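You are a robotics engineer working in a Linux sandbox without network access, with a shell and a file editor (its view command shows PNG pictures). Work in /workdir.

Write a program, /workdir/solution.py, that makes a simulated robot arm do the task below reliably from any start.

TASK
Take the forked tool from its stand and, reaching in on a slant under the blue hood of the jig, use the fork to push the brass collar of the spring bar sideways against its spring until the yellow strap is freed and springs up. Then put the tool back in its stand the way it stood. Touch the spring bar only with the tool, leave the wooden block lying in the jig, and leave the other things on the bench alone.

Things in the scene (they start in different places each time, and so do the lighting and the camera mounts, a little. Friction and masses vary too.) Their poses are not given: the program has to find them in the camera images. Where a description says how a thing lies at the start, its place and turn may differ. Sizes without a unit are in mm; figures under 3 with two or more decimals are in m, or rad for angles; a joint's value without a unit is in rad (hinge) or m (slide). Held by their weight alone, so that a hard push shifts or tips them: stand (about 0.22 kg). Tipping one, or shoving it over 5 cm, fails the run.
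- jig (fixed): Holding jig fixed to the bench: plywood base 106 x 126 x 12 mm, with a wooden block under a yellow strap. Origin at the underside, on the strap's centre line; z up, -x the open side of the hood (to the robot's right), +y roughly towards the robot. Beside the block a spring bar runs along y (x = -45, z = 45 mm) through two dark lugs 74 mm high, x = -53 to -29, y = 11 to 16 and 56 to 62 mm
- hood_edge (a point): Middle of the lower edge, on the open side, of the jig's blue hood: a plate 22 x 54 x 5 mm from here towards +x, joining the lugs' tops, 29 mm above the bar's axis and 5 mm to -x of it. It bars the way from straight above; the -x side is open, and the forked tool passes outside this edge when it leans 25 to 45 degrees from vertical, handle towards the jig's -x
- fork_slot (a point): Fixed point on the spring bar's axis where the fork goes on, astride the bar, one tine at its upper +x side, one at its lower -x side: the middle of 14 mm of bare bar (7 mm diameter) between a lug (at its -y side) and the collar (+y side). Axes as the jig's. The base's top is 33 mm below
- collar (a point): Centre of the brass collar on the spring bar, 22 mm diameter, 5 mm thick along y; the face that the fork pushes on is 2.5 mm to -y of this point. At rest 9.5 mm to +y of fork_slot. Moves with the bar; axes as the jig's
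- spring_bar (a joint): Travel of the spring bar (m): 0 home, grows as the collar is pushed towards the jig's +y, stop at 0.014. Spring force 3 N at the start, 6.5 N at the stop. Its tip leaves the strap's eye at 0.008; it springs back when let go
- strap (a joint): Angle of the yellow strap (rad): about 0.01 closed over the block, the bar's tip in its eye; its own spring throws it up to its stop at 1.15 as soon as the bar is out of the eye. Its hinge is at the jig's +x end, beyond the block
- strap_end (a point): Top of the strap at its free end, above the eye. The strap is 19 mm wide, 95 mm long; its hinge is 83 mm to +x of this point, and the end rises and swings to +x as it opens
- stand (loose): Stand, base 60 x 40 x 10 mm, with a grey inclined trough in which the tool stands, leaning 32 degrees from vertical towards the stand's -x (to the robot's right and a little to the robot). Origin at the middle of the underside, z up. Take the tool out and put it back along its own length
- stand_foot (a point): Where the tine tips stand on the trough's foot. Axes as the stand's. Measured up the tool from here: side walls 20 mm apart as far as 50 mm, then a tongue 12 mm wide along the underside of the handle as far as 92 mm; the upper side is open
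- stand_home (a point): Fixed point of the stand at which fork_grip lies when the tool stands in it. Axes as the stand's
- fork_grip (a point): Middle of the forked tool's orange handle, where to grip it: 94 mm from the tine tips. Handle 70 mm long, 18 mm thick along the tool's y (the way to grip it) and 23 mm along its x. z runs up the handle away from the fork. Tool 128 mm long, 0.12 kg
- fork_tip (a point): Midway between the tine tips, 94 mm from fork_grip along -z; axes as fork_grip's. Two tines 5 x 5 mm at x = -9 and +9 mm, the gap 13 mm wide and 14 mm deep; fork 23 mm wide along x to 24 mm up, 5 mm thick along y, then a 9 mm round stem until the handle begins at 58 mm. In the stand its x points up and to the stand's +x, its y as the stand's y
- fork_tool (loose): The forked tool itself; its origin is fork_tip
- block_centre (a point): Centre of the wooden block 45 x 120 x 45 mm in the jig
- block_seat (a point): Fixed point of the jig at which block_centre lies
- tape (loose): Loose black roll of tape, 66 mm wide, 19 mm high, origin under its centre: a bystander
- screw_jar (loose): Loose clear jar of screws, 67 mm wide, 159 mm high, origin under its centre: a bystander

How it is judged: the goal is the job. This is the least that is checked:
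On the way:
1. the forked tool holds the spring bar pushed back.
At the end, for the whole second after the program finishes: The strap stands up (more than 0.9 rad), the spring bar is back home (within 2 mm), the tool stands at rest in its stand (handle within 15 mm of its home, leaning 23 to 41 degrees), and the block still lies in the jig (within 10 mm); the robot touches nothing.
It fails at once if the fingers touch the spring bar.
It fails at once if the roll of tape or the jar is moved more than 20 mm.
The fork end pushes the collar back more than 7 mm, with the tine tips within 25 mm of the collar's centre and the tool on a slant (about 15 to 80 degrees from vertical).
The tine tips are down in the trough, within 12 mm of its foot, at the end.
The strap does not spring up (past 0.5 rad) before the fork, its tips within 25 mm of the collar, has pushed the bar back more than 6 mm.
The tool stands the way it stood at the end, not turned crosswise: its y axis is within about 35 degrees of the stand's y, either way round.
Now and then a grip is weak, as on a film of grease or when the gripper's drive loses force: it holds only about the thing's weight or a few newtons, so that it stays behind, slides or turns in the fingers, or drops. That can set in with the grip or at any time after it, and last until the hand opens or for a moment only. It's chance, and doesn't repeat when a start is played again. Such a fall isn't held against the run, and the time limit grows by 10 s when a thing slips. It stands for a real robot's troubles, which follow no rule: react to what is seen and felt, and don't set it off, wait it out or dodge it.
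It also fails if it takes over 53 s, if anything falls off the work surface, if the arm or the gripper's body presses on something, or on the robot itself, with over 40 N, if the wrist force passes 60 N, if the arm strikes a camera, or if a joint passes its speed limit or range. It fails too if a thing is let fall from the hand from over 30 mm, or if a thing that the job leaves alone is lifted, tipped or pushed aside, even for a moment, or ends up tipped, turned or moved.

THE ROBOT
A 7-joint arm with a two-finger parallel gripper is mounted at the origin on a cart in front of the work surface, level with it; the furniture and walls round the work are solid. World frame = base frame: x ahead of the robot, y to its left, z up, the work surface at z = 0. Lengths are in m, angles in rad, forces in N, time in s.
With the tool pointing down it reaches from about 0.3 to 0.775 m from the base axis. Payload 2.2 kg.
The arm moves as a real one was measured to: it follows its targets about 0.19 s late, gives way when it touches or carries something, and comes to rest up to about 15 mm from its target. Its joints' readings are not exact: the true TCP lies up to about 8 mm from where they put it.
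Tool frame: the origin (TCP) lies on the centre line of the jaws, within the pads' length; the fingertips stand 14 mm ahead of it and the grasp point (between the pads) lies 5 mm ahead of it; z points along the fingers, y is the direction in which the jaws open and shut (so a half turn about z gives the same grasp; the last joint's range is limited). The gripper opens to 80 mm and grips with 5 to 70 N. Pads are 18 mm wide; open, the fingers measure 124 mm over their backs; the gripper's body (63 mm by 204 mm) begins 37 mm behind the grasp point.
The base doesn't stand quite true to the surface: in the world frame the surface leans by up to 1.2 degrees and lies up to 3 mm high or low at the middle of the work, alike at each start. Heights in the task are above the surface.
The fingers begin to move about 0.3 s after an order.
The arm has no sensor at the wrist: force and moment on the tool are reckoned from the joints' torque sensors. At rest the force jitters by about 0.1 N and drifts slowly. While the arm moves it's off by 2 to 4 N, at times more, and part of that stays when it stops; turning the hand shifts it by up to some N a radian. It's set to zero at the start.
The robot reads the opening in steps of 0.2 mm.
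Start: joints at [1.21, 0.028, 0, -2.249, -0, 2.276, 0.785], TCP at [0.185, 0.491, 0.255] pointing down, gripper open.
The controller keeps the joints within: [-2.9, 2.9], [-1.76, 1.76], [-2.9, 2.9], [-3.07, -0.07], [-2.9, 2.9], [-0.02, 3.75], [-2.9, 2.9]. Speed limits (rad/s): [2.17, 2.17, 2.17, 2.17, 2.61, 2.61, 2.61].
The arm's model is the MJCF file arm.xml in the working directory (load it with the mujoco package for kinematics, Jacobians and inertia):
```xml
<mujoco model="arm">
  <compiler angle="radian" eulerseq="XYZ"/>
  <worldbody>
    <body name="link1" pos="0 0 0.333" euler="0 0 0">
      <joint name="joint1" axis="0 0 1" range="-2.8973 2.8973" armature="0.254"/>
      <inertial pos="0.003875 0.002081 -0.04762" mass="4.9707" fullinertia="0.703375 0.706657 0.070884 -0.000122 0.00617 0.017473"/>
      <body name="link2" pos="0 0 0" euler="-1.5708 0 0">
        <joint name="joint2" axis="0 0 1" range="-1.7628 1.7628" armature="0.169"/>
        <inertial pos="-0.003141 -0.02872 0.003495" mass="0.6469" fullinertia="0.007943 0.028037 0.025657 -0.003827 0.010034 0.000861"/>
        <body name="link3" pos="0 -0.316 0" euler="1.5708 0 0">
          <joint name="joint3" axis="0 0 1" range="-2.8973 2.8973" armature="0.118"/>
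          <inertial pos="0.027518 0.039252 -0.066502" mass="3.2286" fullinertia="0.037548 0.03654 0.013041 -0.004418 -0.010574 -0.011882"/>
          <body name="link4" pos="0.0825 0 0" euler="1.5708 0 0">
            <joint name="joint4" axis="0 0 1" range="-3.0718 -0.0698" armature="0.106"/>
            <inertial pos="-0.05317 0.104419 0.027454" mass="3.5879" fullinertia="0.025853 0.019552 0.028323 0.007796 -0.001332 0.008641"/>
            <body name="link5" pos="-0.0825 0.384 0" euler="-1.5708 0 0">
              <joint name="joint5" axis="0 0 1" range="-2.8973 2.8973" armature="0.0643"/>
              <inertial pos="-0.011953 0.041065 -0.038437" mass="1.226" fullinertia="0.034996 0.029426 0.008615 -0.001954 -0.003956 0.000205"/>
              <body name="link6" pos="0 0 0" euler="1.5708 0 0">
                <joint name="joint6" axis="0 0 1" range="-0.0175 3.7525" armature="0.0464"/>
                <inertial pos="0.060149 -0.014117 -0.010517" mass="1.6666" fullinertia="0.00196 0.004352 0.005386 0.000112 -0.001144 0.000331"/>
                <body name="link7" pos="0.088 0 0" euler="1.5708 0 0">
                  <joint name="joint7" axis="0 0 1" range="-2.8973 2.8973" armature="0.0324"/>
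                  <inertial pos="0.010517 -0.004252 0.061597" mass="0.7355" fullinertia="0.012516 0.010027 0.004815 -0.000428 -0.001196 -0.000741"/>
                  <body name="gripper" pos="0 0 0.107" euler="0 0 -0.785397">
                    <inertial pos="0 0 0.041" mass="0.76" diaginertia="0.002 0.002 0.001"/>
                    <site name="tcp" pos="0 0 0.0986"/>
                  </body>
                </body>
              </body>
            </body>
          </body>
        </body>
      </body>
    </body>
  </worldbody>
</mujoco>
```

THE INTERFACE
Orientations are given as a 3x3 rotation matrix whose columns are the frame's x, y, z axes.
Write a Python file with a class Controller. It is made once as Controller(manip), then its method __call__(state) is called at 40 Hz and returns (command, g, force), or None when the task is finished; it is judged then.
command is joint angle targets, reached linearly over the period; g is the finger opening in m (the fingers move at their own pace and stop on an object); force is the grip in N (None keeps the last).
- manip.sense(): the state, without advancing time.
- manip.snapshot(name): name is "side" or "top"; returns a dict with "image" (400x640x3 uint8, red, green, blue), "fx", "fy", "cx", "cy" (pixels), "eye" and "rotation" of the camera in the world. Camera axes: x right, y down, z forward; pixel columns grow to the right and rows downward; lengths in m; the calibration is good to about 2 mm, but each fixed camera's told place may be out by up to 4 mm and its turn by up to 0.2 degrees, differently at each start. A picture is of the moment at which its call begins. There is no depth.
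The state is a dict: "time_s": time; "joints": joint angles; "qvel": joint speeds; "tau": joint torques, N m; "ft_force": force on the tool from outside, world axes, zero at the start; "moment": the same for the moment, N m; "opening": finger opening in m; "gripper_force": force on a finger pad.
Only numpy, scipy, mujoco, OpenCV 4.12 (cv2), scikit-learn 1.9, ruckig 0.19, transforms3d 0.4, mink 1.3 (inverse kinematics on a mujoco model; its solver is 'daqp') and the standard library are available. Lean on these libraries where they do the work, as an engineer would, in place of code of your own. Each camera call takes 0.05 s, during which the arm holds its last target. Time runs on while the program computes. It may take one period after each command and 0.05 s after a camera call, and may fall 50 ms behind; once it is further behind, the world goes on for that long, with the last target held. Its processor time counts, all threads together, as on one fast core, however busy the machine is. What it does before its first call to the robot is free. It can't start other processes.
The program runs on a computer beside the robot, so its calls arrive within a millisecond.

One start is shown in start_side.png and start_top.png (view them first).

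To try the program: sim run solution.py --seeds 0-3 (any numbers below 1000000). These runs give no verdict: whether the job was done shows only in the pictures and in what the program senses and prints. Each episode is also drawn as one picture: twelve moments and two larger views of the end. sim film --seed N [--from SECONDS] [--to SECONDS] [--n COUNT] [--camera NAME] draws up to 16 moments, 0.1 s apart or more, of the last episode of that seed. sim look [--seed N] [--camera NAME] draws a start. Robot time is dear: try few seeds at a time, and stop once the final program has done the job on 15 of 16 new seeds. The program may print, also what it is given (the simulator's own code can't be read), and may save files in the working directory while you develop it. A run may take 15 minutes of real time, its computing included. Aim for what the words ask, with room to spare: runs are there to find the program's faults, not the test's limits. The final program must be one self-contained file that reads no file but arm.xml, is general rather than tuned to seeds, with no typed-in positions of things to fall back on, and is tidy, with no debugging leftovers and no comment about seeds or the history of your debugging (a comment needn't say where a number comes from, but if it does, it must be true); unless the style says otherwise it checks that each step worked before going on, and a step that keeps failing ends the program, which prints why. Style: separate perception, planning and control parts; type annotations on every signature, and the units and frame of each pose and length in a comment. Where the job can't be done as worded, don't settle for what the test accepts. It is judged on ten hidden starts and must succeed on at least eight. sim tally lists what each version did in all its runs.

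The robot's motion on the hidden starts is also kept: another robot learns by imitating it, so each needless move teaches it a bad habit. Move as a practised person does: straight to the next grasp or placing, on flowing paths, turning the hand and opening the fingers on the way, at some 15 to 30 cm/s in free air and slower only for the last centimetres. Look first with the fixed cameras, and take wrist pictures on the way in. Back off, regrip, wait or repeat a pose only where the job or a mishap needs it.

View /workdir/start_side.png

View /workdir/start_top.png

```bash
cd /workdir; ls -la; sim --help; sim run --help; sim film --help; sim look --help; nproc; python -V
```

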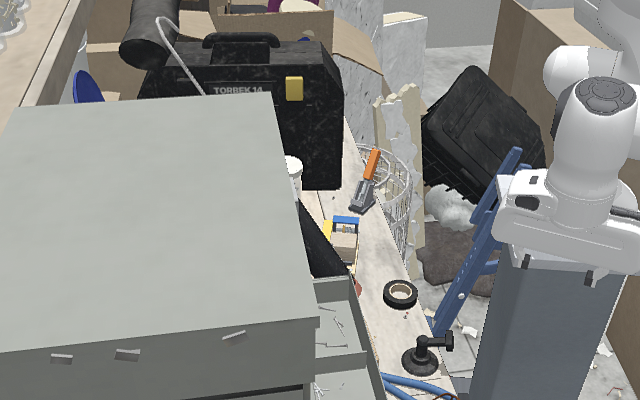

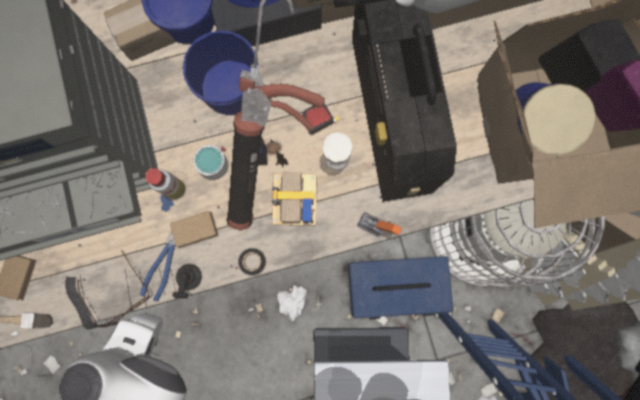

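```text
total 720
drwxr-xr-x  3 agent agent   4096 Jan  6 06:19 .
drwxr-xr-x 23 root  root    4096 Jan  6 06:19 ..
-rw-r--r--  1 agent agent   2541 Jan  1  1970 arm.xml
drwxr-xr-x  2 agent agent   4096 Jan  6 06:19 pics
-rw-r--r--  1 agent agent 340690 Jan  1  1970 start_side.png
-rw-r--r--  1 agent agent 376552 Jan  1  1970 start_top.png
usage: sim [-h] {run,look,film,tally} ...

positional arguments:
  {run,look,film,tally}

options:
  -h, --help            show this help message and exit
usage: sim run [-h] [--seeds SEEDS] [--film] program

positional arguments:
  program

options:
  -h, --help     show this help message and exit
  --seeds SEEDS
  --film
usage: sim film [-h] [--seed SEED] [--from START] [--to STOP] [--n N]
                [--camera CAMERA]

options:
  -h, --help       show this help message and exit
  --seed SEED
  --from START
  --to STOP
  --n N
  --camera CAMERA
usage: sim look [-h] [--seed SEED] [--camera CAMERA]

options:
  -h, --help       show this help message and exit
  --seed SEED
  --camera CAMERA
4
Python 3.13.15
```

```bash
cd /workdir; mkdir -p data; cat > grab.py <<'E'
import numpy as np, pickle, time, os
class Controller:
    def __init__(s, m): s.m=m
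    def __call__(s, st):
        d={n:[s.m.snapshot(n) for _ in range(2)] for n in ("side","top")}
        d['st']=st
        k=len([f for f in os.listdir('data') if f.startswith('g')])
        pickle.dump(d,open(f'data/g{time.time():.3f}.pkl','wb'))
        for n in ("side","top"): print({k:v for k,v in d[n][0].items() if k!='image'})
        print(st)
        return None
E
time sim run grab.py --seeds 0-1; ls data pics; sim look --seed 0
```

```text
seed 0: ran (1.5 s)
  peaks (forces smoothed over 0.04 s; joint_speed as a share of its limit): {'wrist_N': 0.05, 'joint_speed': 0.0}
  printed:
    {'fx': 637.2990983109814, 'fy': 637.2990983109814, 'cx': 327.43552250329316, 'cy': 203.36668471243948, 'eye': array([0.44667591, 1.19571749, 0.85212797]), 'rotation': array([[-0.99824179, -0.01580711,  0.05712679],
           [-0.05575716,  0.57743362, -0.8145315 ],
           [-0.02011154, -0.8162846 , -0.57729972]])}
    {'fx': 570.9546428574887, 'fy': 570.9546428574887, 'cx': 325.38372736040753, 'cy': 193.23336601851543, 'eye': array([0.33493568, 0.14600671, 1.38068102]), 'rotation': array([[ 0.00402301, -0.9876145 ,  0.15684836],
           [-0.99998445, -0.00457907, -0.00318406],
           [ 0.00386284, -0.15683311, -0.98761757]])}
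    {'time_s': 0.0, 'joints': array([ 1.20988143e+00,  2.65138090e-02,  1.35922693e-04, -2.25095439e+00,
           -1.41767499e-07,  2.27621902e+00,  7.85435049e-01]), 'qvel': array([-0.00234929, -0.00081749, -0.00209487, -0.00017061,  0.00086572,
            0.00324685,  0.00052038]), 'tau': array([  0.21624608, -29.19938831,   0.27172764,  21.06898084,
             0.47385994,   2.31964017,   0.10689259]), 'ft_force': array([0., 0., 0.]), 'moment': array([-0.00278157, -0.00179922, -0.00418392]), 'gripper_force': 0.0, 'opening': 0.08048300000000001}
seed 1: ran (1.5 s)
  peaks (forces smoothed over 0.04 s; joint_speed as a share of its limit): {'wrist_N': 0.05, 'joint_speed': 0.0}
  printed:
    {'fx': 637.2990983109814, 'fy': 637.2990983109814, 'cx': 327.43552250329316, 'cy': 203.36668471243948, 'eye': array([0.46401482, 1.20095307, 0.87522402]), 'rotation': array([[-0.99908182, -0.01131473,  0.04132184],
           [-0.04002277,  0.59063581, -0.80594511],
           [-0.01528711, -0.80685892, -0.59054634]])}
    {'fx': 570.9546428574887, 'fy': 570.9546428574887, 'cx': 325.38372736040753, 'cy': 193.23336601851543, 'eye': array([0.33720891, 0.13455664, 1.37782162]), 'rotation': array([[-0.01929933, -0.99101769,  0.13233094],
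           [-0.9997894 ,  0.01820538, -0.00947175],
           [ 0.00697754, -0.13248587, -0.99116033]])}
    {'time_s': 0.0, 'joints': array([ 1.20990399e+00,  2.65344862e-02,  1.04457554e-04, -2.25097684e+00,
            6.23180648e-06,  2.27627870e+00,  7.85390453e-01]), 'qvel': array([-2.00645265e-03,  5.32079326e-05,  2.37816000e-03,  1.85762361e-03,
            1.16002160e-03,  1.46724100e-03,  1.19207154e-03]), 'tau': array([  0.21912527, -29.17796441,   0.28202689,  21.0944836 ,
             0.49294409,   2.32786845,   0.10655715]), 'ft_force': array([0., 0., 0.]), 'moment': array([ 0.00412874, -0.00944636,  0.0027948 ]), 'gripper_force': 0.0, 'opening': 0.08048300000000001}
2 run
data:
g1799216393.659.pkl
g1799216393.922.pkl

pics:
picture: /workdir/pics/look_1.png

real	0m19.865s
user	0m0.041s
sys	0m0.024s
```

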